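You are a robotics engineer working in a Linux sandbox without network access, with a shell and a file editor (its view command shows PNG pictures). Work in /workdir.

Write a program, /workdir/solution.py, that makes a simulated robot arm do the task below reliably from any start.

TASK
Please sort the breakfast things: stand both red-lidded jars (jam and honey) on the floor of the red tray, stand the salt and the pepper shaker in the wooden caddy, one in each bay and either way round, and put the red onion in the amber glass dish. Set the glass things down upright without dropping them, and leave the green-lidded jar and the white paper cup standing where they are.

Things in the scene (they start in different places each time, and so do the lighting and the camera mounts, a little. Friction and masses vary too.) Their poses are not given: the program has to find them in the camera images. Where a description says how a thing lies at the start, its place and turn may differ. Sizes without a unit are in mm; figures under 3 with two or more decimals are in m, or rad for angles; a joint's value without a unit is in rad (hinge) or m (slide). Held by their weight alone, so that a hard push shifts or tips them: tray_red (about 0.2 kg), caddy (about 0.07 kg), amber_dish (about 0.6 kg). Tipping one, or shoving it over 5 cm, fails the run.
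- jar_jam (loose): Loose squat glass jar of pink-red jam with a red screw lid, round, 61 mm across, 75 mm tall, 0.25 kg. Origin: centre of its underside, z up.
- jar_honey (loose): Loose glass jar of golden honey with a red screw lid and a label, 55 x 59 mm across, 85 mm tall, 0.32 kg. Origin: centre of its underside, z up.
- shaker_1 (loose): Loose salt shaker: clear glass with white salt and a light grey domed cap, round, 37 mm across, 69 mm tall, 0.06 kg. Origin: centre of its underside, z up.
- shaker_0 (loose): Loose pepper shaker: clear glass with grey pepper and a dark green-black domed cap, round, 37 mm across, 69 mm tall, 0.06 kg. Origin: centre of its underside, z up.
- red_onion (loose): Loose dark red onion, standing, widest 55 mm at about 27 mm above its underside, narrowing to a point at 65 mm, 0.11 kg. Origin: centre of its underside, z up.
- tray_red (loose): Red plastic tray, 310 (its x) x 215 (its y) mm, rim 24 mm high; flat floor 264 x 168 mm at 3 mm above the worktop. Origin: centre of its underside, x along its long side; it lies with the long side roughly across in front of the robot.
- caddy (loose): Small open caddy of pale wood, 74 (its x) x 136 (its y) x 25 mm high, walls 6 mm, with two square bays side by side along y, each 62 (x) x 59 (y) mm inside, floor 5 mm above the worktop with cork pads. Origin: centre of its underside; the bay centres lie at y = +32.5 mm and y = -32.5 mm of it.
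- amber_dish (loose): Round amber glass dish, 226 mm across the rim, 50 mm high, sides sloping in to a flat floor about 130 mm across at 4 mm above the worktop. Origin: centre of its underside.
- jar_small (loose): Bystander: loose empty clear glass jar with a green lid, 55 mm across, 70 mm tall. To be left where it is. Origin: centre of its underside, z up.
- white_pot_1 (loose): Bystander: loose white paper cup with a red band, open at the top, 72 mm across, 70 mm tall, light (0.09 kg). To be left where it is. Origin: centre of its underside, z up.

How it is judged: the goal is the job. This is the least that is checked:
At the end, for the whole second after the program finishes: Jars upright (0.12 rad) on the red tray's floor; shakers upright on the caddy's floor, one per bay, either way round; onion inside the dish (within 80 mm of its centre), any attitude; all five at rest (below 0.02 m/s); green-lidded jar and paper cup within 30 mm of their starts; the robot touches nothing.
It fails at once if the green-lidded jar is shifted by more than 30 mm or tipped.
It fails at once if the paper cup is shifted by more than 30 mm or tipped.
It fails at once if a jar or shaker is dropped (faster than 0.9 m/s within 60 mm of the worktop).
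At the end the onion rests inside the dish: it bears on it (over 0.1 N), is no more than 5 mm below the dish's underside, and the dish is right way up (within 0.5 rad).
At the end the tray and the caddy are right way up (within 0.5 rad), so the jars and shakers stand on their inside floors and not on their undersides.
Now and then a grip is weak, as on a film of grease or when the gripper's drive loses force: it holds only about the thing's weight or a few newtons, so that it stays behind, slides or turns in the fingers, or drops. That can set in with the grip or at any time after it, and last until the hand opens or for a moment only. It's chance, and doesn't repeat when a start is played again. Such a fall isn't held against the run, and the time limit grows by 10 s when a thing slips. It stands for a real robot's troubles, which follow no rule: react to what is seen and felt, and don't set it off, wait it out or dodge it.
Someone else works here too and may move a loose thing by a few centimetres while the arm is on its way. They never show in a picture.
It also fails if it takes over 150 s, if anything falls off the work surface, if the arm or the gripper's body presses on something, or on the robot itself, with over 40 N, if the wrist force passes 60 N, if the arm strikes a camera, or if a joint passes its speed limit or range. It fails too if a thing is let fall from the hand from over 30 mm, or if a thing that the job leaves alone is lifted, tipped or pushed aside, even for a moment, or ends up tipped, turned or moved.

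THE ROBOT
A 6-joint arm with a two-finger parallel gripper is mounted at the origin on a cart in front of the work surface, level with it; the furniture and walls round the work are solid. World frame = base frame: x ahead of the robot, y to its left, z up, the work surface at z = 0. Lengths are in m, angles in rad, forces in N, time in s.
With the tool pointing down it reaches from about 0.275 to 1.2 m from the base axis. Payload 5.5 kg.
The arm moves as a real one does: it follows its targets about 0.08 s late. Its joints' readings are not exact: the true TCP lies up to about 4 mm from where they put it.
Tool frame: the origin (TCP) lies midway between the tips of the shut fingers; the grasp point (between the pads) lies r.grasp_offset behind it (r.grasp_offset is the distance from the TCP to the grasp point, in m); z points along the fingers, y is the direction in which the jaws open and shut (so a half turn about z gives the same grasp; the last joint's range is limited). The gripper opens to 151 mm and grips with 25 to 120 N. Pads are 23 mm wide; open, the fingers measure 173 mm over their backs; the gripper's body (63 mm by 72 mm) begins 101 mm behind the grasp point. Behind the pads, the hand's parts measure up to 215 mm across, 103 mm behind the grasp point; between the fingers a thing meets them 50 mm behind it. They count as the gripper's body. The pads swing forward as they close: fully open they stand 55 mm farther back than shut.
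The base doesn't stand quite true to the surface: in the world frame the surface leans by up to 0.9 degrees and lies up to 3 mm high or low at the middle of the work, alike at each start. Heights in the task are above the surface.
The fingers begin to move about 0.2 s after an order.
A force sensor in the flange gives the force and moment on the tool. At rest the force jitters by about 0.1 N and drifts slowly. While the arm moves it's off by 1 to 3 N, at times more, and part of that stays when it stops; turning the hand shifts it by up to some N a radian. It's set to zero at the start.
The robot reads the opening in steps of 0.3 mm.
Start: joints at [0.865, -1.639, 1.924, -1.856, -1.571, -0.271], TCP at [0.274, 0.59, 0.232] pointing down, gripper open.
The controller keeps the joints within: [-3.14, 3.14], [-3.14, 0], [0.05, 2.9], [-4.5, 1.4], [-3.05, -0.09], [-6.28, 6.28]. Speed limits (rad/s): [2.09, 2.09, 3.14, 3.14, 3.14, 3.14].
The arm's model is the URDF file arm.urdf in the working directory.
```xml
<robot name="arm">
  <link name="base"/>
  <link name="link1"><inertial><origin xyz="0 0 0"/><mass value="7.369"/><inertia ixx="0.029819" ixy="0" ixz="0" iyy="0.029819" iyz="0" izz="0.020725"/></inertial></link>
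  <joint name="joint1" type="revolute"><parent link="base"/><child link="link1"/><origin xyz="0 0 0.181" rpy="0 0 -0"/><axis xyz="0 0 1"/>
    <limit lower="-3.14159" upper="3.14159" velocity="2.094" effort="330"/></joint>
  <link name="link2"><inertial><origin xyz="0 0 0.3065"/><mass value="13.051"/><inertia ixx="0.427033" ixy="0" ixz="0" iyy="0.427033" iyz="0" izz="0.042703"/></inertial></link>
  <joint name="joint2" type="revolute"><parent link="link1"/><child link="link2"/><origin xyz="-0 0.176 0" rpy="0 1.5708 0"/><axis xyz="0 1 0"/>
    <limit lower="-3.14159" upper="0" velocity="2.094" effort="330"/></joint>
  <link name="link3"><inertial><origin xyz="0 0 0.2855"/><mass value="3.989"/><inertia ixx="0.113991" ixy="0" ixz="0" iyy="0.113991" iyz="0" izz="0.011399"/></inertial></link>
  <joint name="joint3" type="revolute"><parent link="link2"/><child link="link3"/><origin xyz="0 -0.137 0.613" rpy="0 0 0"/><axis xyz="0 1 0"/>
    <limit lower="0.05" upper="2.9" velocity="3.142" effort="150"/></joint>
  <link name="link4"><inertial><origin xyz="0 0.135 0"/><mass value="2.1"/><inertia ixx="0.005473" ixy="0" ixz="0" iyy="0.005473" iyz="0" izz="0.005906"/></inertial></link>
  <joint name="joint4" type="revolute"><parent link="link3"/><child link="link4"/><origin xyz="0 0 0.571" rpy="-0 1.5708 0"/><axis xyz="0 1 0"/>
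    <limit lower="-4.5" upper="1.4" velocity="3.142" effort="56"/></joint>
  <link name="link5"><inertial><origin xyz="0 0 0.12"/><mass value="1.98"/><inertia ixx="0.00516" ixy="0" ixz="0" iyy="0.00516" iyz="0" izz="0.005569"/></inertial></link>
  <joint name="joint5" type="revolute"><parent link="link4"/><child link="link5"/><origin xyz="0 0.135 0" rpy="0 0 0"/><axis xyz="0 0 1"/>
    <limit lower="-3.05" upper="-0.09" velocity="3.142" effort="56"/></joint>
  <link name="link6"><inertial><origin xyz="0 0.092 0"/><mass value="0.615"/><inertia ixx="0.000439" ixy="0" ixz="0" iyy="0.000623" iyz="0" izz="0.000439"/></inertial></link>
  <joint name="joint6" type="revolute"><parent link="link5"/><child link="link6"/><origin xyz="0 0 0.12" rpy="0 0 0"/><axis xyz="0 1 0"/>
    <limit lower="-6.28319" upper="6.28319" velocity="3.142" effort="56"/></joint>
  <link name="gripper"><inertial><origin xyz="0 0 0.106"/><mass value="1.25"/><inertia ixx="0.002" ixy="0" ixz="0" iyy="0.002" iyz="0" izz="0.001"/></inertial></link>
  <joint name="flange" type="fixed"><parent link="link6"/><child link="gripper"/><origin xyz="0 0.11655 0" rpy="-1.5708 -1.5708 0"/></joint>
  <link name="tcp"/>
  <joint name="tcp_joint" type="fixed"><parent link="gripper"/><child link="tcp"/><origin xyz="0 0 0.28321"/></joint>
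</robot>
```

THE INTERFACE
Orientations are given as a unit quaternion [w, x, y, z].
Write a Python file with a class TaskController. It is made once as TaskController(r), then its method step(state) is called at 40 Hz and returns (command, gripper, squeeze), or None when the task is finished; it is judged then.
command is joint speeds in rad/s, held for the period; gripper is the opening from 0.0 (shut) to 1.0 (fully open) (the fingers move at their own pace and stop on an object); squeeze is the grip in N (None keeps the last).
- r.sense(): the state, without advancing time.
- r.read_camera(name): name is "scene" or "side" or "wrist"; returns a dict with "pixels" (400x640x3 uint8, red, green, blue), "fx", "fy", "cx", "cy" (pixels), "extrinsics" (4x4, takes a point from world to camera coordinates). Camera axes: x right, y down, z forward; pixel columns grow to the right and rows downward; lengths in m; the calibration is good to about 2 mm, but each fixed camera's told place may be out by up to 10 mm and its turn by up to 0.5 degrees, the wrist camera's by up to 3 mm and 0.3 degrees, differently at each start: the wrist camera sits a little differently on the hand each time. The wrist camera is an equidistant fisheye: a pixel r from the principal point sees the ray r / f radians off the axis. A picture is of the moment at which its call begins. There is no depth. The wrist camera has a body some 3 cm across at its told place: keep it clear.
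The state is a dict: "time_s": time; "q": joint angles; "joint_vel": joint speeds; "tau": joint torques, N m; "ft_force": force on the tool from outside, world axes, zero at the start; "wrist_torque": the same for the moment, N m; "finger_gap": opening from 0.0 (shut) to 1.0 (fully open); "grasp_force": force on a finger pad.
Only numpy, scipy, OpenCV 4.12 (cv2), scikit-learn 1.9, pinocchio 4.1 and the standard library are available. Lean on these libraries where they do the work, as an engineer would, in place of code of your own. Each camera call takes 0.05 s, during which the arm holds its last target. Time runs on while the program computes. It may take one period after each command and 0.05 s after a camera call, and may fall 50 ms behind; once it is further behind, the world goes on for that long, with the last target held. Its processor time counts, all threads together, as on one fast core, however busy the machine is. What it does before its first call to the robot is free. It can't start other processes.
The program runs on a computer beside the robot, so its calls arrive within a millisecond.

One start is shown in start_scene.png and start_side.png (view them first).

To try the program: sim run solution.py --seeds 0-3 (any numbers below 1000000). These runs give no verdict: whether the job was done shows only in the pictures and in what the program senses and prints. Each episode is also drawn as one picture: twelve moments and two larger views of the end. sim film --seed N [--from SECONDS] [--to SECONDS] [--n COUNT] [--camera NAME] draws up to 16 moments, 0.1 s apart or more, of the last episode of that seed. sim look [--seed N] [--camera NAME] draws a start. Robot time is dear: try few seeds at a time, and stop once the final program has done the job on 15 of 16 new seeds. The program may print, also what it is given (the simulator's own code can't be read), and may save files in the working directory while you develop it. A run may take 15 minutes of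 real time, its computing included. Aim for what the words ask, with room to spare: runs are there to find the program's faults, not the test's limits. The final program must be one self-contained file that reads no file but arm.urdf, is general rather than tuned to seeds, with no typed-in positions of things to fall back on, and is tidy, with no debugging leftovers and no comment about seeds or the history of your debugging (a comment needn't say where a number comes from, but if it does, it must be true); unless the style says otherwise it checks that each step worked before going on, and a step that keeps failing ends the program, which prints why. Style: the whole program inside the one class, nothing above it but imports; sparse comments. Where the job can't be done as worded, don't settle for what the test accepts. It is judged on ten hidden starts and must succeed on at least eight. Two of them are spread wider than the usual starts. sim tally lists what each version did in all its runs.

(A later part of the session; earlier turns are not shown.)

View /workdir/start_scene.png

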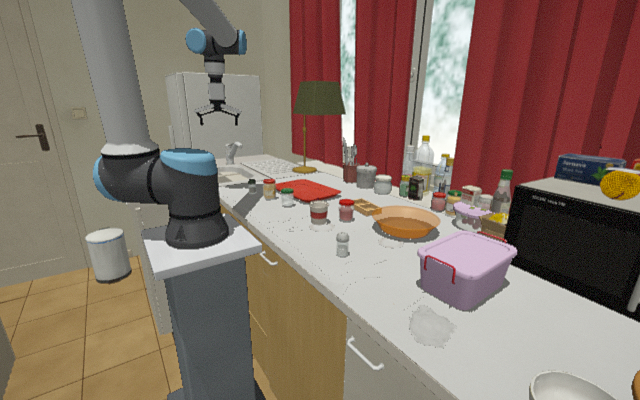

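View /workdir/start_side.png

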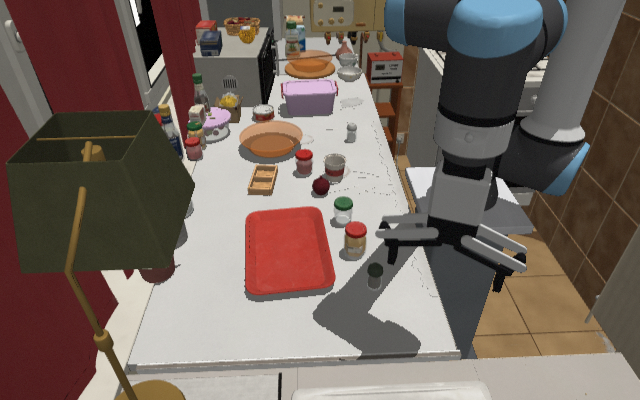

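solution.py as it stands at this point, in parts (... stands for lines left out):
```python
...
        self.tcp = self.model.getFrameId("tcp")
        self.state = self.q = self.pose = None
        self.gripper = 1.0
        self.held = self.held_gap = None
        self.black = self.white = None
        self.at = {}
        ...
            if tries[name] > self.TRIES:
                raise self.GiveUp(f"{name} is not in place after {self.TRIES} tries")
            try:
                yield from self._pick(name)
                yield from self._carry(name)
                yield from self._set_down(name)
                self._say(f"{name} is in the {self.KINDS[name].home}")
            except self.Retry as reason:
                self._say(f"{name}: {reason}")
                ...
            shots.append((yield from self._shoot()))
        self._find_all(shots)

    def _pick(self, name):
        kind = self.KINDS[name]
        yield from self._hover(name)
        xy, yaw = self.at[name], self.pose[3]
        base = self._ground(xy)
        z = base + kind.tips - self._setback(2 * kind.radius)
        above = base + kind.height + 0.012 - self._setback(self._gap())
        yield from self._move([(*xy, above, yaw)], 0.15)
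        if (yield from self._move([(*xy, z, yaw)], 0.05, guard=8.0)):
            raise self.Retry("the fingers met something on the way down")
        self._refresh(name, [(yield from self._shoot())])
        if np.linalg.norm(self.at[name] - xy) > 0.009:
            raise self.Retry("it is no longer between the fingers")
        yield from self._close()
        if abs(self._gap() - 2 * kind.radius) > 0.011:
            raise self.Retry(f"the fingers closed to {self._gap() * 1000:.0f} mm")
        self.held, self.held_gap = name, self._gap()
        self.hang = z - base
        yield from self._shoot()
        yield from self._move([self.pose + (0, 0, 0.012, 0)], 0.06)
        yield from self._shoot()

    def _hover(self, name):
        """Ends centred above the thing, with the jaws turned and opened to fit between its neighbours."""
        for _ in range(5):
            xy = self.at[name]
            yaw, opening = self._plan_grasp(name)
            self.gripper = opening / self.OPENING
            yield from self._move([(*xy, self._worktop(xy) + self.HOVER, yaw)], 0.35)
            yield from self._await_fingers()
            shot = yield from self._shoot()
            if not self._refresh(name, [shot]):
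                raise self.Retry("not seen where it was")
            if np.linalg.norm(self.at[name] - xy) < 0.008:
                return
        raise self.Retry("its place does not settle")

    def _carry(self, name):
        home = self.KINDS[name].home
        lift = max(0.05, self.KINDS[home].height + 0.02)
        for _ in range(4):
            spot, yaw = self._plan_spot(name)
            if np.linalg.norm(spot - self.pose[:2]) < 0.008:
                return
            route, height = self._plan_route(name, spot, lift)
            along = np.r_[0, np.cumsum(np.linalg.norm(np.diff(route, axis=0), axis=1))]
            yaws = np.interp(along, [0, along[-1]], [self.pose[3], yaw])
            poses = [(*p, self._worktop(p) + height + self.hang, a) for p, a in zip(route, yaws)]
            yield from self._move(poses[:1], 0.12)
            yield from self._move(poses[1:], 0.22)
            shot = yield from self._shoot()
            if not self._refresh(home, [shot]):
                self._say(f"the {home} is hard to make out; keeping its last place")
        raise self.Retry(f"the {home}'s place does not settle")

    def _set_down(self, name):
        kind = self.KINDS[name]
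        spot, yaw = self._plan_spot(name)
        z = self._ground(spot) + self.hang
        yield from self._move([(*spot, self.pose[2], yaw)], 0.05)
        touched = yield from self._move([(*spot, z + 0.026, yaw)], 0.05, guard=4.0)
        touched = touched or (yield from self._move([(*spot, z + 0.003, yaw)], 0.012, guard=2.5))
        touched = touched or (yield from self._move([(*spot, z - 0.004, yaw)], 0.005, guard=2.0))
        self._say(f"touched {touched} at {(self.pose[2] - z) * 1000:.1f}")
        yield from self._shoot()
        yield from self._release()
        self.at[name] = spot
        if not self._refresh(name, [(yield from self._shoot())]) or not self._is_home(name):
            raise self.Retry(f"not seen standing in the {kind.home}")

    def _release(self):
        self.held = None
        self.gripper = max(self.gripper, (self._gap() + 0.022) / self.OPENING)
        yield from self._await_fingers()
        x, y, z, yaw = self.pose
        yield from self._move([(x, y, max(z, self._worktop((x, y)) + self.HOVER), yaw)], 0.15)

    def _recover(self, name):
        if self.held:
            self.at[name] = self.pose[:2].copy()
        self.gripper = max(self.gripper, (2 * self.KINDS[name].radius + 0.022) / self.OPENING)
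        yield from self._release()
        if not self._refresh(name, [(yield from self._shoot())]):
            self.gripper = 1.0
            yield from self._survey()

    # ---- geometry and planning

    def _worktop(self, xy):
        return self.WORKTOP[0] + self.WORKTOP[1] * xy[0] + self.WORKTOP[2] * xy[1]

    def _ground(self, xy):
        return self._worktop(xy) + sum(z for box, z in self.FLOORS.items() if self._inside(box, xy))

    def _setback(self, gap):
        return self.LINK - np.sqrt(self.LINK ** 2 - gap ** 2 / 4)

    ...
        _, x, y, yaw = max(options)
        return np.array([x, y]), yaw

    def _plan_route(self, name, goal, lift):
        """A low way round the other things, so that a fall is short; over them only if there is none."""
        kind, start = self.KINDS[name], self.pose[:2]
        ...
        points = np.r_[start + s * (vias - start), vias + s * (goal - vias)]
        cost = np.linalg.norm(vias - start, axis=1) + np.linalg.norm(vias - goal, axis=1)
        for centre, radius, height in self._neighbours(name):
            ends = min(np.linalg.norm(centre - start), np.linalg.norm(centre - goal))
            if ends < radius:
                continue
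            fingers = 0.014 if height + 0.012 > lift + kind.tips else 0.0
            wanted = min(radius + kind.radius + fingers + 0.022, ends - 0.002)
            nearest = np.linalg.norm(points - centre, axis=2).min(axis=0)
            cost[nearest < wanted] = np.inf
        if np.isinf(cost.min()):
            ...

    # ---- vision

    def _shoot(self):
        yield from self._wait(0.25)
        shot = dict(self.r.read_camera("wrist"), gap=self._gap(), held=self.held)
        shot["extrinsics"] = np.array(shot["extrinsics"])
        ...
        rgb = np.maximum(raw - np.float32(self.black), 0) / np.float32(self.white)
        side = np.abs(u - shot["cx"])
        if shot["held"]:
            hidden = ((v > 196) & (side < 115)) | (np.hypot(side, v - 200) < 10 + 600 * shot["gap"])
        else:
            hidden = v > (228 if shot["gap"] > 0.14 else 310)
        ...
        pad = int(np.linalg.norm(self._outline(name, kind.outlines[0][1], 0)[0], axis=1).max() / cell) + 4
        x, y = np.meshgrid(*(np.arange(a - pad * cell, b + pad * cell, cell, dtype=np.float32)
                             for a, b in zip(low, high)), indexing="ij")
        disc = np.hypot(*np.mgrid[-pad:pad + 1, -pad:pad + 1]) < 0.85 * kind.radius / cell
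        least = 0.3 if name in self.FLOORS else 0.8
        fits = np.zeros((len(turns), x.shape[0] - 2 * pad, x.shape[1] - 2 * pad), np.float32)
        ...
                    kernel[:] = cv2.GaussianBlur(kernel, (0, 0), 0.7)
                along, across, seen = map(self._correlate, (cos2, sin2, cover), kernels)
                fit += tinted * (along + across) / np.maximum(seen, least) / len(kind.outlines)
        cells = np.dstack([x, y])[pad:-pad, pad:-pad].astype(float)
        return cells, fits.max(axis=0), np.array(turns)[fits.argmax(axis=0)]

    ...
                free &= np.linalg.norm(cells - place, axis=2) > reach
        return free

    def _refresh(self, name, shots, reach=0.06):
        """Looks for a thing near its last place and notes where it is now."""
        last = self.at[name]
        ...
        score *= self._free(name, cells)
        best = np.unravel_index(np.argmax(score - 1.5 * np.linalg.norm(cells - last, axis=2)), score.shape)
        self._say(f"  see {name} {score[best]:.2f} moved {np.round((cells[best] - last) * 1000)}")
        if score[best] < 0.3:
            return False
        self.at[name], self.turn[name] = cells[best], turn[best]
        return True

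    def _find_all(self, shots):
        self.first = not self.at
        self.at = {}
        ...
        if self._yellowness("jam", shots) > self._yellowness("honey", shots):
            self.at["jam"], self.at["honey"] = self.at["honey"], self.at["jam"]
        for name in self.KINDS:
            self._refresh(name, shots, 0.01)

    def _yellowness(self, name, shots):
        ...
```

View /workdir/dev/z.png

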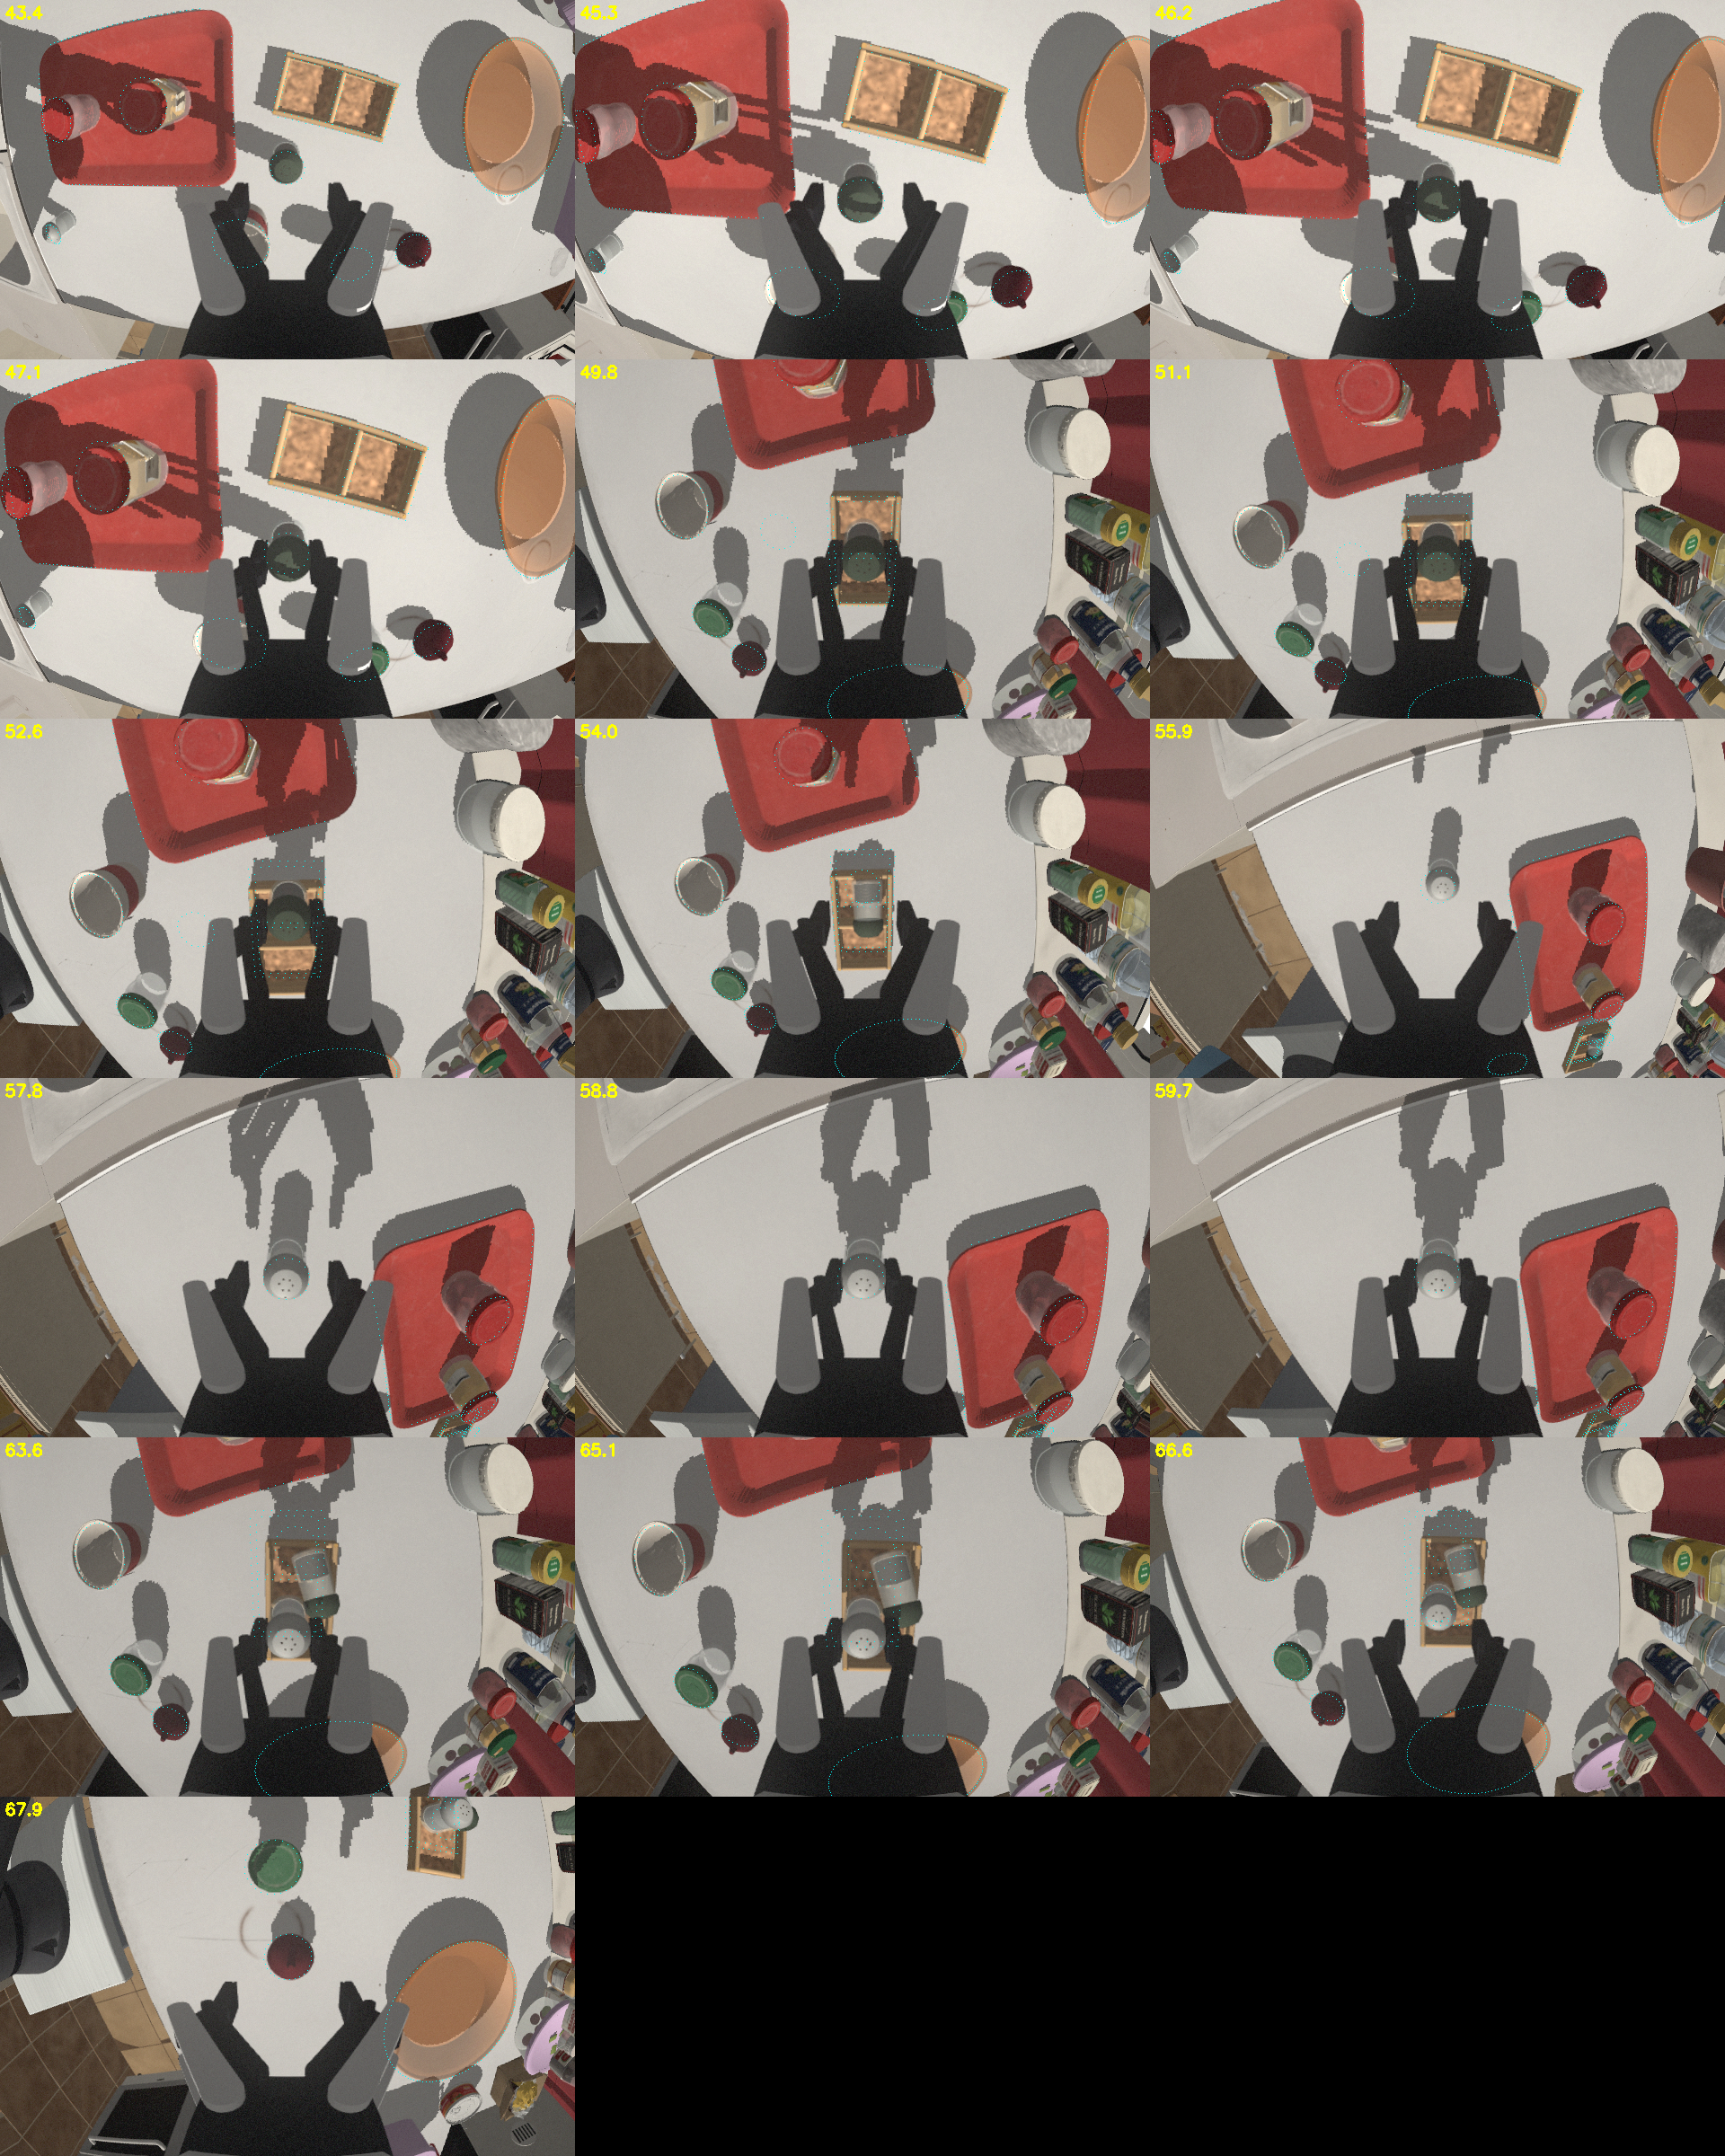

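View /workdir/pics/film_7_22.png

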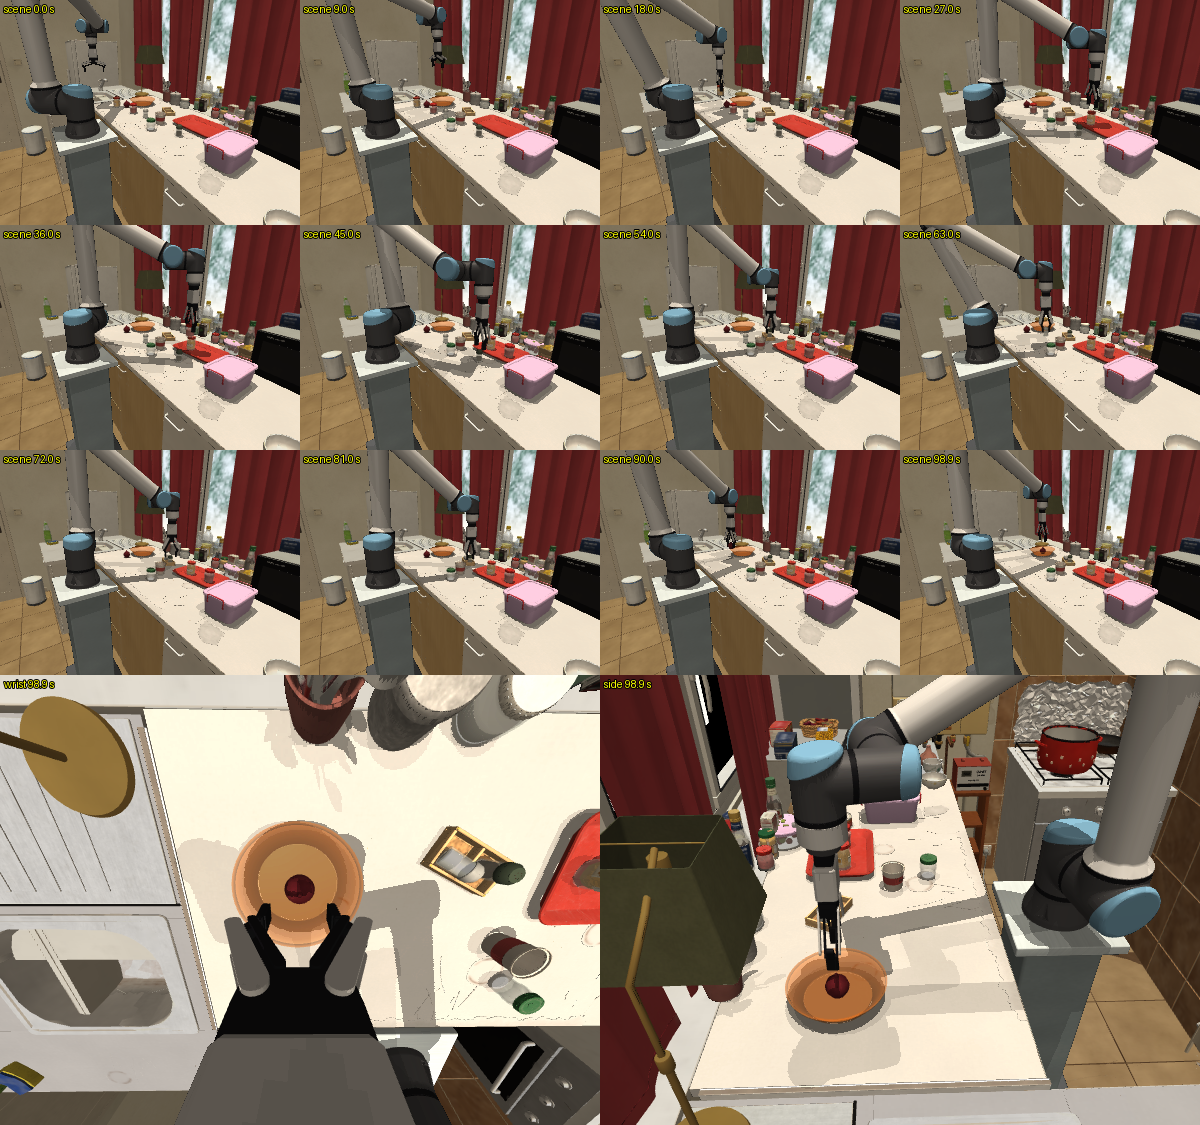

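```bash
cd /workdir; python3 - <<'E'
s=open('solution.py').read()
a=s.index('    def _pick(');b=s.index('    # ---- geometry')
s=s[:a]+'''    def _pick(self, name):
        kind = self.KINDS[name]
        xy, yaw = self.at[name], self.pose[3]
        base = self._ground(xy)
        z = base + kind.tips - self._setback(2 * kind.radius)
        above = base + kind.height + 0.012 - self._setback(self._gap())
        yield from self._move([(*xy, above, yaw)], 0.15)
        if (yield from self._move([(*xy, z, yaw)], 0.05, guard=8.0)):
            raise self.Retry("the fingers met something on the way down")
        if not self._refresh(name, [(yield from self._shoot())]) or np.linalg.norm(self.at[name] - xy) > 0.009:
            raise self.Retry("it is no longer between the fingers")
        yield from self._close()
        if abs(self._gap() - 2 * kind.radius) > 0.011:
            raise self.Retry(f"the fingers closed to {self._gap() * 1000:.0f} mm")
        self.held, self.held_gap, self.hang = name, self._gap(), z - base
        self.seat = self._seat((yield from self._shoot(0.0)))
        yield from self._move([self.pose + (0, 0, 0.014, 0)], 0.06)
        if self._slide((yield from self._shoot())) > 0.006:
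            yield from self._touch_down(z)
            raise self.Retry("it stayed behind")

    def _hover(self, name):
        """Ends centred above the thing, with the jaws turned and opened to fit between its neighbours."""
        for _ in range(5):
            xy = self.at[name]
            yaw, opening = self._plan_grasp(name)
            room = self._finger_room(name, xy, yaw, opening)
            self.gripper = opening / self.OPENING
            yield from self._move([(*xy, self._worktop(xy) + self.HOVER, yaw)], 0.35)
            yield from self._await_fingers()
            shot = yield from self._shoot()
            if not self._refresh(name, [shot]):
                raise self.Retry("not seen where it was")
            self._glance(shot, name)
            if (np.linalg.norm(self.at[name] - xy) < 0.008
                    and self._finger_room(name, self.at[name], yaw, opening) > min(room - 0.004, 0.01)):
                self._say(f"  room {room:.3f} yaw {yaw:.2f}")
                return
        raise self.Retry("its place does not settle")

    def _place(self, name):
        home = self.KINDS[name].home
        for _ in range(3):
            yield from self._carry(name, *self._plan_lookout(name))
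            shot = yield from self._shoot()
            self._refresh(home, [shot])
            spot, yaw = self._plan_spot(name)
            yield from self._carry(name, spot, yaw, self._slide(shot))
            slide = self._slide((yield from self._shoot()))
            z = self._ground(spot) + self.hang
            yield from self._touch_down(z + slide)
            slide = max(self._slide((yield from self._shoot())), 0.0)
            self._say(f"touched at {(self.pose[2] - z) * 1000:.1f}")
            if self.pose[2] - z - slide < 0.01:
                break
            self._say(f"{name} met something above the {home}'s floor")
        else:
            raise self.GiveUp(f"cannot set {name} down in the {home}")
        yield from self._release()
        if not self._refresh(name, [(yield from self._shoot())]) or not self._is_home(name):
            raise self.Retry(f"not seen standing in the {home}")

    def _carry(self, name, goal, yaw, slide=0.0):
        lift = max(0.05, self.KINDS[self.KINDS[name].home].height + 0.02)
        route, height = self._plan_route(name, goal, lift)
        along = np.r_[0, np.cumsum(np.linalg.norm(np.diff(route, axis=0), axis=1) + 1e-6)]
        yaws = np.interp(along, [0, along[-1]], [self.pose[3], yaw])
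        poses = [(*p, self._worktop(p) + height + self.hang + max(slide, 0.0), a) for p, a in zip(route, yaws)]
        yield from self._move(poses[:1], 0.12)
        yield from self._move(poses[1:], 0.22)

    def _touch_down(self, z):
        """Lowers the held thing, ever more slowly, until it bears on something near TCP height z."""
        for above, speed, guard in ((0.024, 0.05, 4.0), (0.004, 0.014, 2.5), (-0.005, 0.006, 2.0)):
            if z + above < self.pose[2]:
                if (yield from self._move([(*self.pose[:2], z + above, self.pose[3])], speed, guard)):
                    return

    def _release(self):
        if self.held:
            self.at[self.held] = self.pose[:2].copy()
            self.gripper = (self.held_gap + 0.022) / self.OPENING
            self.held = None
        yield from self._await_fingers()
        x, y, z, yaw = self.pose
        yield from self._move([(x, y, max(z, self._worktop((x, y)) + self.HOVER), yaw)], 0.15)

    def _recover(self, name):
        self.gripper = max(self.gripper, (2 * self.KINDS[name].radius + 0.022) / self.OPENING)
        yield from self._release()
        if not self._refresh(name, [(yield from self._shoot())]):
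            self.gripper = 1.0
            yield from self._survey()

'''+s[b:]
s=s.replace('''                yield from self._pick(name)
                yield from self._carry(name)
                yield from self._set_down(name)
''','''                yield from self._hover(name)
                if not self._is_home(name):
                    yield from self._pick(name)
                    yield from self._place(name)
''')
s=s.replace('''    def _plan_route(''','''    def _plan_lookout(self, name):
        """Where to stop for a look at the container: the caddy is small enough to hide behind the hand."""
        spot, yaw = self._plan_spot(name)
        if self.KINDS[name].home != "caddy":
            return spot, yaw
        options = []
        for offset in ((0.1, 0), (0.09, 0.07), (0.09, -0.07), (0.04, 0.13), (0.04, -0.13), (0.08, 0.15), (0.08, -0.15)):
            xy = self.at["caddy"] - np.array(offset) @ self._axes(yaw)
            room = min(np.linalg.norm(c - xy) - r for c, r, _ in self._neighbours(name))
            merit = (10 * min(room, 0.055) + 30 * min(self._lamp_room(xy, yaw), 0.02) - 10 * max(xy[0] - 0.7, 0)
                     - np.linalg.norm(xy - self.pose[:2]) - np.linalg.norm(xy - spot))
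            options.append((merit, *xy))
        return np.array(max(options)[1:]), yaw

    def _plan_route(''')
s=s.replace('''            ends = min(np.linalg.norm(centre - start), np.linalg.norm(centre - goal))
            if ends < radius:
                continue
            fingers = 0.014 if height + 0.012 > lift + kind.tips else 0.0
            wanted = min(radius + kind.radius + fingers + 0.022, ends - 0.002)
''','''            ends = min(np.linalg.norm(centre - start), np.linalg.norm(centre - goal))
            if height + 0.015 < lift and ends < radius:
                continue
            touching = radius + kind.radius + (0.014 if height + 0.012 > lift + kind.tips else 0.0)
            wanted = np.clip(ends - 0.002, touching + 0.008, touching + 0.022)
''')
s=s.replace('''    def _shoot(self):
        yield from self._wait(0.25)''','''    def _shoot(self, settle=0.25):
        yield from self._wait(settle)''')
s=s.replace("hidden = ((v > 196) & (side < 115)) | (np.hypot(side, v - 200) < 10 + 600 * shot[\"gap\"])","hidden = ((v > 196) & (side < 45 + 800 * shot[\"gap\"])) | (np.hypot(side, v - 200) < 15 + 600 * shot[\"gap\"])")
a=s.index('        disc = np.hypot');b=s.index('        cells = np.dstack')
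s=s[:a]+'''        least = 0.6 if name in self.FLOORS else 0.8
        fits = np.zeros((len(turns), x.shape[0] - 2 * pad, x.shape[1] - 2 * pad), np.float32)
        for level, ring in kind.outlines:
            cos2, sin2, tint, cover = self._project(shots, kind.colour, x, y, level + lift)
            for fit, turn in zip(fits, turns):
                points, normals = self._outline(name, ring, turn)
                kernels = np.zeros((4, 2 * pad + 1, 2 * pad + 1), np.float32)
                for kernel, values in zip(kernels, (np.cos(2 * normals), np.sin(2 * normals), 1.0)):
                    np.add.at(kernel, tuple(np.round(points / cell + pad).astype(int).T), values / len(points))
                    kernel[:] = cv2.GaussianBlur(kernel, (0, 0), 0.7)
                cv2.fillConvexPoly(kernels[3], cv2.convexHull(np.int32(0.9 * points[:, ::-1] / cell + pad + 0.5)), 1)
                along, across, seen, inside = map(self._correlate, (cos2, sin2, cover, tint), kernels)
                tinted = np.minimum(1.25 * inside / self._correlate(cover + 0.02, kernels[3]), 1)
                fit += tinted * (along + across) / np.maximum(seen, least) / len(kind.outlines)
'''+s[b:]
s=s.replace('def _refresh(self, name, shots, reach=0.06):','def _refresh(self, name, shots, reach=0.06, need=0.42):').replace('if score[best] < 0.3:','if score[best] < need:').replace('self._refresh(name, shots, 0.01)','self._refresh(name, shots, 0.01, 0.25)')
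s=s.replace('''    def _find_all(''','''    def _glance(self, shot, name):
        """Follows any small thing in plain view that someone has moved."""
        for other in self.KINDS:
            last = self.at[other]
            if other != name and other not in self.FLOORS and np.linalg.norm(last - shot["eye"][:2]) < 0.28:
                if self._refresh(other, [shot], 0.05, 0.6) and np.linalg.norm(self.at[other] - last) < 0.01:
                    self.at[other] = last

    def _seat(self, shot):
        """Where the held thing's outline seems to lie, along the line from the TCP to the camera."""
        xy = self.pose[:2]
        lift = self.pose[2] - self.hang - self._worktop(xy)
        cells, score, _ = self._match(self.held, [dict(shot, held=None)], xy - 0.025, xy + 0.025, 0.001, lift=lift)
        peak = np.maximum(score - 0.9 * score.max(), 0) + 1e-12
        offset = np.tensordot(peak, cells, 2) / peak.sum() - xy
        self._say(f"  seat {score.max():.2f} {np.round(self._axes(self.pose[3]) @ offset * 1000, 1)}")
        return offset @ self._axes(self.pose[3])[0]

    def _slide(self, shot):
        """How far the held thing has slid down in the fingers, from the parallax of its outline."""
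        depth = shot["eye"][2] - self.pose[2] + self.hang - self.KINDS[self.held].outlines[0][0]
        return (self._seat(shot) - self.seat) * depth / self.CAMERA_ARM

    def _find_all(''')
s=s.replace('self.held = self.held_gap = None','self.held = self.held_gap = self.hang = self.seat = None')
open('solution.py','w').write(s)
s=open('dev/tail.py').read().replace('_shoot(s)','_shoot(s,*a)').replace('_shoot()','_shoot(*a)');open('dev/tail.py','w').write(s)
E
mv dev/log_* dev/old; cat solution.py dev/tail.py > dev/t.py; sim run dev/t.py --seeds 20,22,23,24 > dev/out.txt; grep -v "9.1 s    see" dev/out.txt
```

```text
seed 20: ran (94.22 s, 2.92 s of it while the program computed)
  peaks (forces smoothed over 0.04 s; joint_speed as a share of its limit): {'wrist_N': 11.92, 'joint_speed': 0.57}; upsets: ['jar_jam was moved 26 mm at 1.9 s']
  printed:
       9.1 s    find tray 0.96 at [0.6   0.218] -1.57
       9.1 s    find dish 0.94 at [ 0.597 -0.319] 0.00
       9.1 s    find caddy 0.73 at [ 0.6   -0.052] -0.26
       9.1 s    find jam 0.85 at [ 0.384 -0.366] 0.00
       9.1 s    find honey 0.53 at [0.376 0.182] 0.00
       9.1 s    find green jar 0.88 at [ 0.404 -0.08 ] 0.00
       9.1 s    find onion 0.93 at [ 0.39  -0.182] 0.00
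       9.1 s    find cup 0.73 at [0.432 0.06 ] 0.00
       9.1 s    find shaker a 0.70 at [0.526 0.002] 0.00
       9.1 s    find shaker b 0.51 at [0.416 0.386] 0.00
      13.9 s    see honey 0.94 moved [ 2. -1.]
      13.9 s    see onion 0.76 moved [-0.  2.]
      13.9 s    room 0.076 yaw 0.03
      15.8 s    see honey 0.93 moved [ 1. -0.]
      16.5 s    seat 0.83 [ 1.7 -2.5]
      17.4 s    seat 0.81 [ 1.6 -2. ]
      21.8 s    see tray 0.91 moved [0. 2.]
      21.8 s    seat 0.79 [ 1.4 -2.5]
      24.0 s    seat 0.69 [ 1.5 -2.8]
      27.0 s    seat 0.65 [ 2.  -2.6]
      27.0 s  touched at 0.9
      28.5 s    see honey 0.59 moved [ 5. -3.]
      28.5 s  honey is in the tray
      29.8 s    see jam 0.94 moved [2. 2.]
      29.8 s    see honey 0.08 moved [-49. -13.]
      29.8 s    see shaker a 0.60 moved [ 2. -1.]
      29.8 s    see shaker b 0.53 moved [ 4. -1.]
      29.8 s    see green jar 0.84 moved [3. 5.]
      29.8 s    see cup 0.77 moved [-4.  3.]
      29.8 s    room 0.028 yaw 0.02
      31.8 s    see jam 0.91 moved [-2.  0.]
      32.5 s    seat 0.81 [-0.1 -2.2]
      33.4 s    seat 0.68 [ 6.7 -1.7]
      33.6 s  jam: it stayed behind
      35.0 s    see jam 0.94 moved [ 0. -2.]
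      35.7 s    see jam 0.94 moved [0. 0.]
      35.7 s    see honey 0.08 moved [-50. -13.]
      35.7 s    see shaker a 0.59 moved [ 2. -1.]
      35.7 s    see shaker b 0.56 moved [3. 2.]
      35.7 s    see green jar 0.84 moved [3. 4.]
      35.7 s    see cup 0.76 moved [-4.  4.]
      35.7 s    room 0.027 yaw 0.02
      37.6 s    see jam 0.91 moved [1. 0.]
      38.3 s    seat 0.83 [ 0.5 -2.1]
      39.3 s    seat 0.84 [ 0.2 -2. ]
      42.2 s    see tray 0.94 moved [0. 0.]
      42.2 s    seat 0.71 [-0.4 -2.4]
      42.7 s    seat 0.72 [-0.5 -2.5]
      45.4 s    seat 0.78 [ 0.2 -2.1]
      45.4 s  touched at 1.1
      47.0 s    see jam 0.84 moved [-1. -2.]
      47.0 s  jam is in the tray
      48.5 s    see shaker a 0.72 moved [1. 1.]
      48.5 s    see honey 0.67 moved [-6. -2.]
      48.5 s    see green jar 0.00 moved [0. 0.]
      48.5 s    see cup 0.28 moved [24. -1.]
      48.5 s    room 0.034 yaw 0.00
      50.4 s    see shaker a 0.72 moved [1. 0.]
      51.1 s    seat 0.57 [ 1.9 -2.1]
      52.0 s    seat 0.58 [ 1.5 -1.8]
      54.7 s    see caddy 0.74 moved [2. 2.]
      54.7 s    seat 0.59 [ 0.4 -1.6]
      56.3 s    seat 0.58 [ 0.5 -1.5]
      58.9 s    seat 0.59 [ 0.3 -1.5]
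      58.9 s  touched at 1.1
      60.5 s    see shaker a 0.60 moved [ 1. -1.]
      60.5 s  shaker a is in the caddy
      62.6 s    see shaker b 0.59 moved [ 6. -0.]
      62.6 s    see jam 0.82 moved [ 4. -2.]
      62.6 s    room 0.108 yaw 1.36
      64.5 s    see shaker b 0.52 moved [-0.  1.]
      65.2 s    seat 0.53 [ 1.2 -2.5]
      66.1 s    seat 0.53 [ 1.  -2.1]
      70.3 s    see caddy 0.65 moved [ 2. -0.]
      70.3 s    seat 0.53 [ 1.  -1.8]
      72.3 s    seat 0.67 [ 2.3 -1.4]
      75.8 s    seat 0.72 [ 2.1 -1.6]
      75.8 s  touched at 0.6
      77.3 s    see shaker b 0.76 moved [2. 1.]
      77.3 s  shaker b is in the caddy
      78.8 s    see onion 0.97 moved [ 3. -1.]
      78.8 s    see shaker a 0.58 moved [-3.  1.]
      78.8 s    see shaker b 0.27 moved [-19. -30.]
      78.8 s    see green jar 0.95 moved [3. 0.]
      78.8 s    see cup 0.00 moved [-0.  0.]
      78.8 s    room 0.055 yaw 1.31
      81.1 s    see onion 0.91 moved [1. 1.]
      81.8 s    seat 0.73 [ 0.3 -1.7]
      82.7 s    seat 0.70 [ 0.7 -1.4]
      85.7 s    see dish 0.88 moved [4. 0.]
      85.7 s    seat 0.71 [ 0.7 -1.7]
      87.2 s    seat 0.70 [ 0.7 -1.6]
      90.8 s    seat 0.73 [ 0.5 -1.7]
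      90.8 s  touched at 1.4
      92.5 s    see onion 0.98 moved [ 1. -0.]
      92.5 s  onion is in the dish
      92.9 s  all five things are in place
    log dev/log_99700.pkl
seed 22: ran (86.33 s, 2.73 s of it while the program computed)
  peaks (forces smoothed over 0.04 s; joint_speed as a share of its limit): {'wrist_N': 12.42, 'joint_speed': 0.57}
  printed:
       9.1 s    find tray 0.97 at [ 0.624 -0.331] -1.57
       9.1 s    find dish 0.96 at [0.594 0.302] 0.00
       9.1 s    find caddy 0.75 at [ 0.639 -0.007] -0.44
       9.1 s    find jam 0.89 at [0.406 0.128] 0.00
       9.1 s    find honey 0.88 at [0.366 0.344] 0.00
       9.1 s    find green jar 0.89 at [ 0.346 -0.194] 0.00
       9.1 s    find onion 0.93 at [0.428 0.284] 0.00
       9.1 s    find cup 0.82 at [ 0.458 -0.142] 0.00
       9.1 s    find shaker a 0.80 at [ 0.436 -0.344] 0.00
       9.1 s    find shaker b 0.63 at [ 0.43  -0.004] 0.00
      12.4 s    see honey 0.94 moved [1. 1.]
      12.4 s    see jam 0.93 moved [-0. -1.]
      12.4 s    see onion 0.98 moved [-0.  1.]
      12.4 s    room 0.025 yaw -0.21
      14.3 s    see honey 0.93 moved [-0. -0.]
      15.0 s    seat 0.82 [ 0.4 -2. ]
      15.9 s    seat 0.81 [-0.  -2.8]
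      20.8 s    see tray 0.97 moved [0. 0.]
      20.8 s    seat 0.80 [-0.  -2.5]
      22.1 s    seat 0.78 [-2.3 -3. ]
      24.6 s    seat 0.73 [ 0.2 -2.8]
      24.6 s  touched at 0.9
      26.1 s    see honey 0.79 moved [-2. -2.]
      26.1 s  honey is in the tray
      28.0 s    see jam 0.96 moved [1. 1.]
      28.0 s    see shaker b 0.82 moved [-0. -2.]
      28.0 s    see onion 0.80 moved [-1.  1.]
      28.0 s    see cup 0.89 moved [2. 3.]
      28.0 s    room 0.036 yaw -0.22
      30.0 s    see jam 0.91 moved [0. 0.]
      30.7 s    seat 0.84 [-0.1 -2.2]
      31.6 s    seat 0.84 [-0.3 -2.3]
      36.0 s    see tray 0.93 moved [0. 0.]
      36.0 s    seat 0.85 [ 0.3 -2. ]
      37.4 s    seat 0.78 [-0.7 -2.4]
      40.2 s    seat 0.81 [-0.5 -2.3]
      40.2 s  touched at 1.2
      41.8 s    see jam 0.80 moved [-2. -2.]
      41.8 s  jam is in the tray
      43.0 s    see shaker a 0.79 moved [-0. -1.]
      43.0 s    see honey 0.71 moved [-4. -3.]
      43.0 s    see jam 0.38 moved [-14.   4.]
      43.0 s    see green jar 0.41 moved [-1.  1.]
      43.0 s    see cup 0.87 moved [1. 3.]
      43.0 s    room 0.089 yaw -0.23
      44.9 s    see shaker a 0.72 moved [1. 1.]
      45.6 s    seat 0.56 [ 1.  -2.4]
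      46.5 s    seat 0.60 [ 1.  -2.1]
      49.6 s    see caddy 0.85 moved [4. 0.]
      49.6 s    seat 0.53 [ 1.1 -2.7]
      51.2 s    seat 0.58 [ 1.1 -2.1]
      54.3 s    seat 0.58 [ 0.8 -1.9]
      54.3 s  touched at 0.9
      55.8 s    see shaker a 0.76 moved [ 1. -2.]
      55.8 s  shaker a is in the caddy
      57.1 s    see shaker b 0.80 moved [ 2. -1.]
      57.1 s    see shaker a 0.72 moved [-1.  1.]
      57.1 s    see onion 0.00 moved [-0.  0.]
      57.1 s    see cup 0.24 moved [ -5. -15.]
      57.1 s    room 0.061 yaw 1.13
      59.0 s    see shaker b 0.74 moved [1. 1.]
      59.7 s    seat 0.67 [ 2.8 -2.7]
      60.6 s    seat 0.67 [ 2.9 -2.3]
      62.8 s    see caddy 0.60 moved [-4.  2.]
      62.8 s    seat 0.67 [ 5.8 -2.1]
      65.1 s    seat 0.69 [ 6.9 -2.4]
      68.4 s    seat 0.66 [ 7.4 -2.5]
      68.4 s  touched at 8.0
      69.9 s    see shaker b 0.77 moved [2. 1.]
      69.9 s  shaker b is in the caddy
      71.6 s    see onion 0.95 moved [2. 0.]
      71.6 s    room 0.027 yaw 0.41
      73.8 s    see onion 0.88 moved [-1.  1.]
      74.5 s    seat 0.73 [-0.1 -2.1]
      75.5 s    seat 0.71 [-0.1 -2. ]
      78.2 s    see dish 0.89 moved [0. 2.]
      78.2 s    seat 0.69 [ 0.8 -2.3]
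      79.7 s    seat 0.70 [ 0.8 -2. ]
      82.9 s    seat 0.70 [ 1.  -2.6]
      82.9 s  touched at 4.3
      84.6 s    see onion 0.99 moved [ 0. -5.]
      84.6 s  onion is in the dish
      85.0 s  all five things are in place
    log dev/log_1502.pkl
seed 23: ran (90.03 s, 2.9 s of it while the program computed)
  peaks (forces smoothed over 0.04 s; joint_speed as a share of its limit): {'wrist_N': 12.01, 'joint_speed': 0.57}; upsets: ['jar_jam was moved 27 mm at 1.8 s']
  printed:
       9.1 s    find tray 0.98 at [0.597 0.35 ] 1.48
       9.1 s    find dish 0.89 at [ 0.639 -0.001] 0.00
       9.1 s    find caddy 0.69 at [ 0.492 -0.418] -0.17
       9.1 s    find jam 0.80 at [0.422 0.122] 0.00
       9.1 s    find honey 0.58 at [0.41  0.226] 0.00
       9.1 s    find green jar 0.88 at [ 0.448 -0.028] 0.00
       9.1 s    find onion 0.94 at [ 0.424 -0.284] 0.00
       9.1 s    find cup 0.76 at [0.26  0.188] 0.00
       9.1 s    find shaker a 0.74 at [ 0.504 -0.294] 0.00
       9.1 s    find shaker b 0.60 at [ 0.386 -0.172] 0.00
      12.6 s    see honey 0.93 moved [-0.  2.]
      12.6 s    see jam 0.14 moved [ 10. -11.]
      12.6 s    see shaker b 0.54 moved [-3. -2.]
      12.6 s    see green jar 0.93 moved [0. 2.]
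      12.6 s    see cup 0.32 moved [ 33. -25.]
      12.6 s    room 0.027 yaw -0.68
      14.5 s    see honey 0.93 moved [1. 1.]
      15.2 s    seat 0.82 [-0.4 -1.8]
      16.1 s    seat 0.82 [-0.  -2.2]
      18.9 s    see tray 0.93 moved [2. 4.]
      18.9 s    seat 0.67 [-0.2 -2.7]
      20.7 s    seat 0.68 [-0.6 -2.8]
      23.7 s    seat 0.75 [-0.8 -2.3]
      23.7 s  touched at 1.0
      25.2 s    see honey 0.66 moved [-3. -1.]
      25.2 s  honey is in the tray
      26.4 s    see jam 0.95 moved [2. 3.]
      26.4 s    see honey 0.69 moved [-3. -5.]
      26.4 s    see green jar 0.34 moved [-1.  4.]
      26.4 s    see cup 0.40 moved [-7.  5.]
      26.4 s    room 0.044 yaw -0.80
      28.4 s    see jam 0.92 moved [ 0. -0.]
      29.1 s    seat 0.86 [-1.  -1.9]
      30.0 s    seat 0.85 [-0.9 -2.3]
      32.9 s    see tray 0.88 moved [-2. -2.]
      32.9 s    seat 0.80 [-1.4 -2.5]
      34.2 s    seat 0.79 [-1.2 -2.4]
      37.2 s    seat 0.76 [-0.7 -2.3]
      37.2 s  touched at 1.4
      38.8 s    see jam 0.82 moved [-3. -1.]
      38.8 s  jam is in the tray
      41.5 s    see shaker a 0.69 moved [-1.  1.]
      41.5 s    see shaker b 0.22 moved [ 20. -18.]
      41.5 s    see onion 0.64 moved [-0.  3.]
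      41.5 s    room 0.026 yaw -0.53
      43.4 s    see shaker a 0.72 moved [ 1. -0.]
      44.1 s    seat 0.61 [ 1.6 -2. ]
      45.0 s    seat 0.62 [ 1.5 -1.8]
      47.6 s    see caddy 0.75 moved [2. 4.]
      47.6 s    seat 0.65 [ 0.6 -2.4]
      49.1 s    seat 0.63 [ 0.5 -2.3]
      51.8 s    seat 0.64 [ 1.1 -2.5]
      51.8 s  touched at 1.3
      53.3 s    see shaker a 0.64 moved [-2. -1.]
      53.3 s  shaker a is in the caddy
      54.7 s    see shaker b 0.69 moved [1. 5.]
      54.7 s    see shaker a 0.40 moved [ 2. 34.]
      54.7 s    see onion 0.99 moved [1. 5.]
      54.7 s    see green jar 0.06 moved [-4.  5.]
      54.7 s    room 0.059 yaw -1.73
      56.6 s    see shaker b 0.62 moved [-0.  0.]
      57.6 s    seat 0.62 [ 0.2 -2.8]
      58.5 s    seat 0.57 [ 6.8 -3. ]
      58.8 s  shaker b: it stayed behind
      60.2 s    see shaker b 0.64 moved [-6.  1.]
      60.9 s    see shaker b 0.66 moved [-0. -1.]
      60.9 s    see shaker a 0.41 moved [ 1. 34.]
      60.9 s    see onion 0.99 moved [1. 4.]
      60.9 s    see green jar 0.06 moved [-2. -2.]
      60.9 s    room 0.065 yaw -1.72
      62.8 s    see shaker b 0.61 moved [3. 0.]
      63.5 s    seat 0.60 [-0.5 -2.5]
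      64.5 s    seat 0.61 [-0.8 -2.6]
      67.1 s    see caddy 0.61 moved [ 0. -0.]
      67.1 s    seat 0.66 [-2.8 -2.2]
      69.0 s    seat 0.76 [-0.8 -2.7]
      71.9 s    seat 0.74 [-0.5 -2.7]
      71.9 s  touched at 1.3
      73.5 s    see shaker b 0.84 moved [-3.  2.]
      73.5 s  shaker b is in the caddy
      74.6 s    see onion 0.98 moved [2. 6.]
      74.6 s    see shaker a 0.69 moved [-3. -0.]
      74.6 s    see shaker b 0.80 moved [-1. -1.]
      74.6 s    room 0.036 yaw -1.73
      76.9 s    see onion 0.92 moved [ 1. -0.]
      77.6 s    seat 0.75 [-0.4 -1.8]
      78.5 s    seat 0.74 [-0.7 -2.4]
      82.0 s    see dish 0.83 moved [0. 6.]
      82.0 s    seat 0.76 [-0.3 -2.2]
      83.1 s    seat 0.75 [-0.3 -2.3]
      86.6 s    seat 0.76 [-0.3 -1.9]
      86.6 s  touched at 1.1
      88.3 s    see onion 0.99 moved [-2. -1.]
      88.3 s  onion is in the dish
      88.7 s  all five things are in place
    log dev/log_965.pkl
seed 24: ran (95.36 s, 2.86 s of it while the program computed)
  peaks (forces smoothed over 0.04 s; joint_speed as a share of its limit): {'wrist_N': 10.35, 'joint_speed': 0.57}; upsets: ['jar_jam was moved 35 mm at 12.3 s']
  printed:
       9.1 s    find tray 0.98 at [0.51  0.365] -1.57
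       9.1 s    find dish 0.97 at [ 0.639 -0.001] 0.00
       9.1 s    find caddy 0.59 at [ 0.492 -0.376] -0.09
       9.1 s    find jam 0.91 at [ 0.508 -0.166] 0.00
       9.1 s    find honey 0.87 at [ 0.438 -0.008] 0.00
       9.1 s    find green jar 0.90 at [ 0.402 -0.154] 0.00
       9.1 s    find onion 0.93 at [ 0.404 -0.256] 0.00
       9.1 s    find cup 0.74 at [0.312 0.01 ] 0.00
       9.1 s    find shaker a 0.80 at [0.42  0.146] 0.00
       9.1 s    find shaker b 0.75 at [0.332 0.332] 0.00
      12.9 s    see honey 0.86 moved [2. 1.]
      12.9 s    see jam 0.93 moved [-31. -14.]
      12.9 s    see shaker a 0.77 moved [-1.  1.]
      12.9 s    see onion 0.75 moved [-1. -6.]
      12.9 s    see green jar 0.69 moved [ 0. -4.]
      12.9 s    see cup 0.38 moved [-1.  2.]
      12.9 s    room 0.043 yaw -0.02
      14.8 s    see honey 0.88 moved [-0. -0.]
      15.5 s    seat 0.82 [-0.   0.5]
      16.4 s    seat 0.81 [-0.3  0.6]
      19.6 s    see tray 0.92 moved [ 2. -0.]
      19.6 s    seat 0.84 [-2.3  0.9]
      20.9 s    seat 0.84 [-2.8  0.9]
      23.3 s    seat 0.72 [-0.5  0.8]
      23.3 s  touched at 0.9
      24.9 s    see honey 0.62 moved [-1.  1.]
      24.9 s  honey is in the tray
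      26.9 s    see jam 0.92 moved [2. 1.]
      26.9 s    see onion 0.24 moved [ 3. -0.]
      26.9 s    see green jar 0.85 moved [ 3. -3.]
      26.9 s    room 0.025 yaw 0.08
      28.8 s    see jam 0.88 moved [1. 0.]
      29.5 s    seat 0.85 [ 0.6 -0.2]
      30.4 s    seat 0.85 [0.4 0.1]
      35.1 s    see tray 0.95 moved [ 2. -0.]
      35.1 s    seat 0.85 [ 0.3 -0. ]
      37.2 s    seat 0.81 [-0.1  0.4]
      40.0 s    seat 0.83 [-0.1  0.1]
      40.0 s  touched at 1.5
      41.6 s    see jam 0.74 moved [-1.  1.]
      41.6 s  jam is in the tray
      43.2 s    see shaker a 0.83 moved [3. 1.]
      43.2 s    see honey 0.65 moved [-2. -3.]
      43.2 s    see shaker b 0.64 moved [ 4. -1.]
      43.2 s    see cup 0.73 moved [-7. -3.]
      43.2 s    room 0.076 yaw -0.01
      45.1 s    see shaker a 0.75 moved [-3.  0.]
      45.8 s    seat 0.66 [-2.3  0.6]
      46.7 s    seat 0.67 [-2.5  0.6]
      51.3 s    see caddy 0.71 moved [-6. -0.]
      51.3 s    seat 0.58 [-1.8  0.6]
      53.5 s    seat 0.56 [-2.6  0.6]
      56.5 s    seat 0.59 [-1.9  0.3]
      56.5 s  touched at 1.3
      58.0 s    see shaker a 0.71 moved [-2. -3.]
      58.0 s  shaker a is in the caddy
      60.9 s    see shaker b 0.85 moved [-1.  0.]
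      60.9 s    see honey 0.77 moved [-9.  4.]
      60.9 s    see jam 0.84 moved [-8. -1.]
      60.9 s    room 0.085 yaw 1.48
      62.8 s    see shaker b 0.78 moved [1. 2.]
      63.5 s    seat 0.74 [ 2.3 -0.3]
      64.4 s    seat 0.72 [2.5 0.2]
      69.9 s    see caddy 0.50 moved [ 0. -0.]
      69.9 s    seat 0.68 [2.8 0.4]
      72.2 s    seat 0.71 [3.9 0.5]
      75.8 s    seat 0.73 [4.1 0.2]
      75.8 s  touched at 0.9
      77.3 s    see shaker b 0.73 moved [-0.  3.]
      77.3 s  shaker b is in the caddy
      79.6 s    see onion 0.97 moved [ 1. -3.]
      79.6 s    see shaker a 0.56 moved [1. 5.]
      79.6 s    see shaker b 0.87 moved [-0. -4.]
      79.6 s    see green jar 0.18 moved [ 2. -8.]
      79.6 s    room 0.029 yaw -0.83
      81.8 s    see onion 0.89 moved [-1.  1.]
      82.5 s    seat 0.66 [-1.7  1.3]
      83.5 s    seat 0.71 [-1.1  0.5]
      87.0 s    see dish 0.90 moved [ 2. -2.]
      87.0 s    seat 0.70 [-1.2  1.2]
      88.5 s    seat 0.69 [-1.7  1.1]
      91.9 s    seat 0.70 [-1.1  0.6]
      91.9 s  touched at 1.1
      93.7 s    see onion 0.98 moved [0. 1.]
      93.7 s  onion is in the dish
      94.0 s  all five things are in place
    log dev/log_99571.pkl
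seed 20 drawn, picture: /workdir/pics/film_11_20.png
seed 22 drawn, picture: /workdir/pics/film_11_22.png
seed 23 drawn, picture: /workdir/pics/film_11_23.png
seed 24 drawn, picture: /workdir/pics/film_11_24.png
4 run
```

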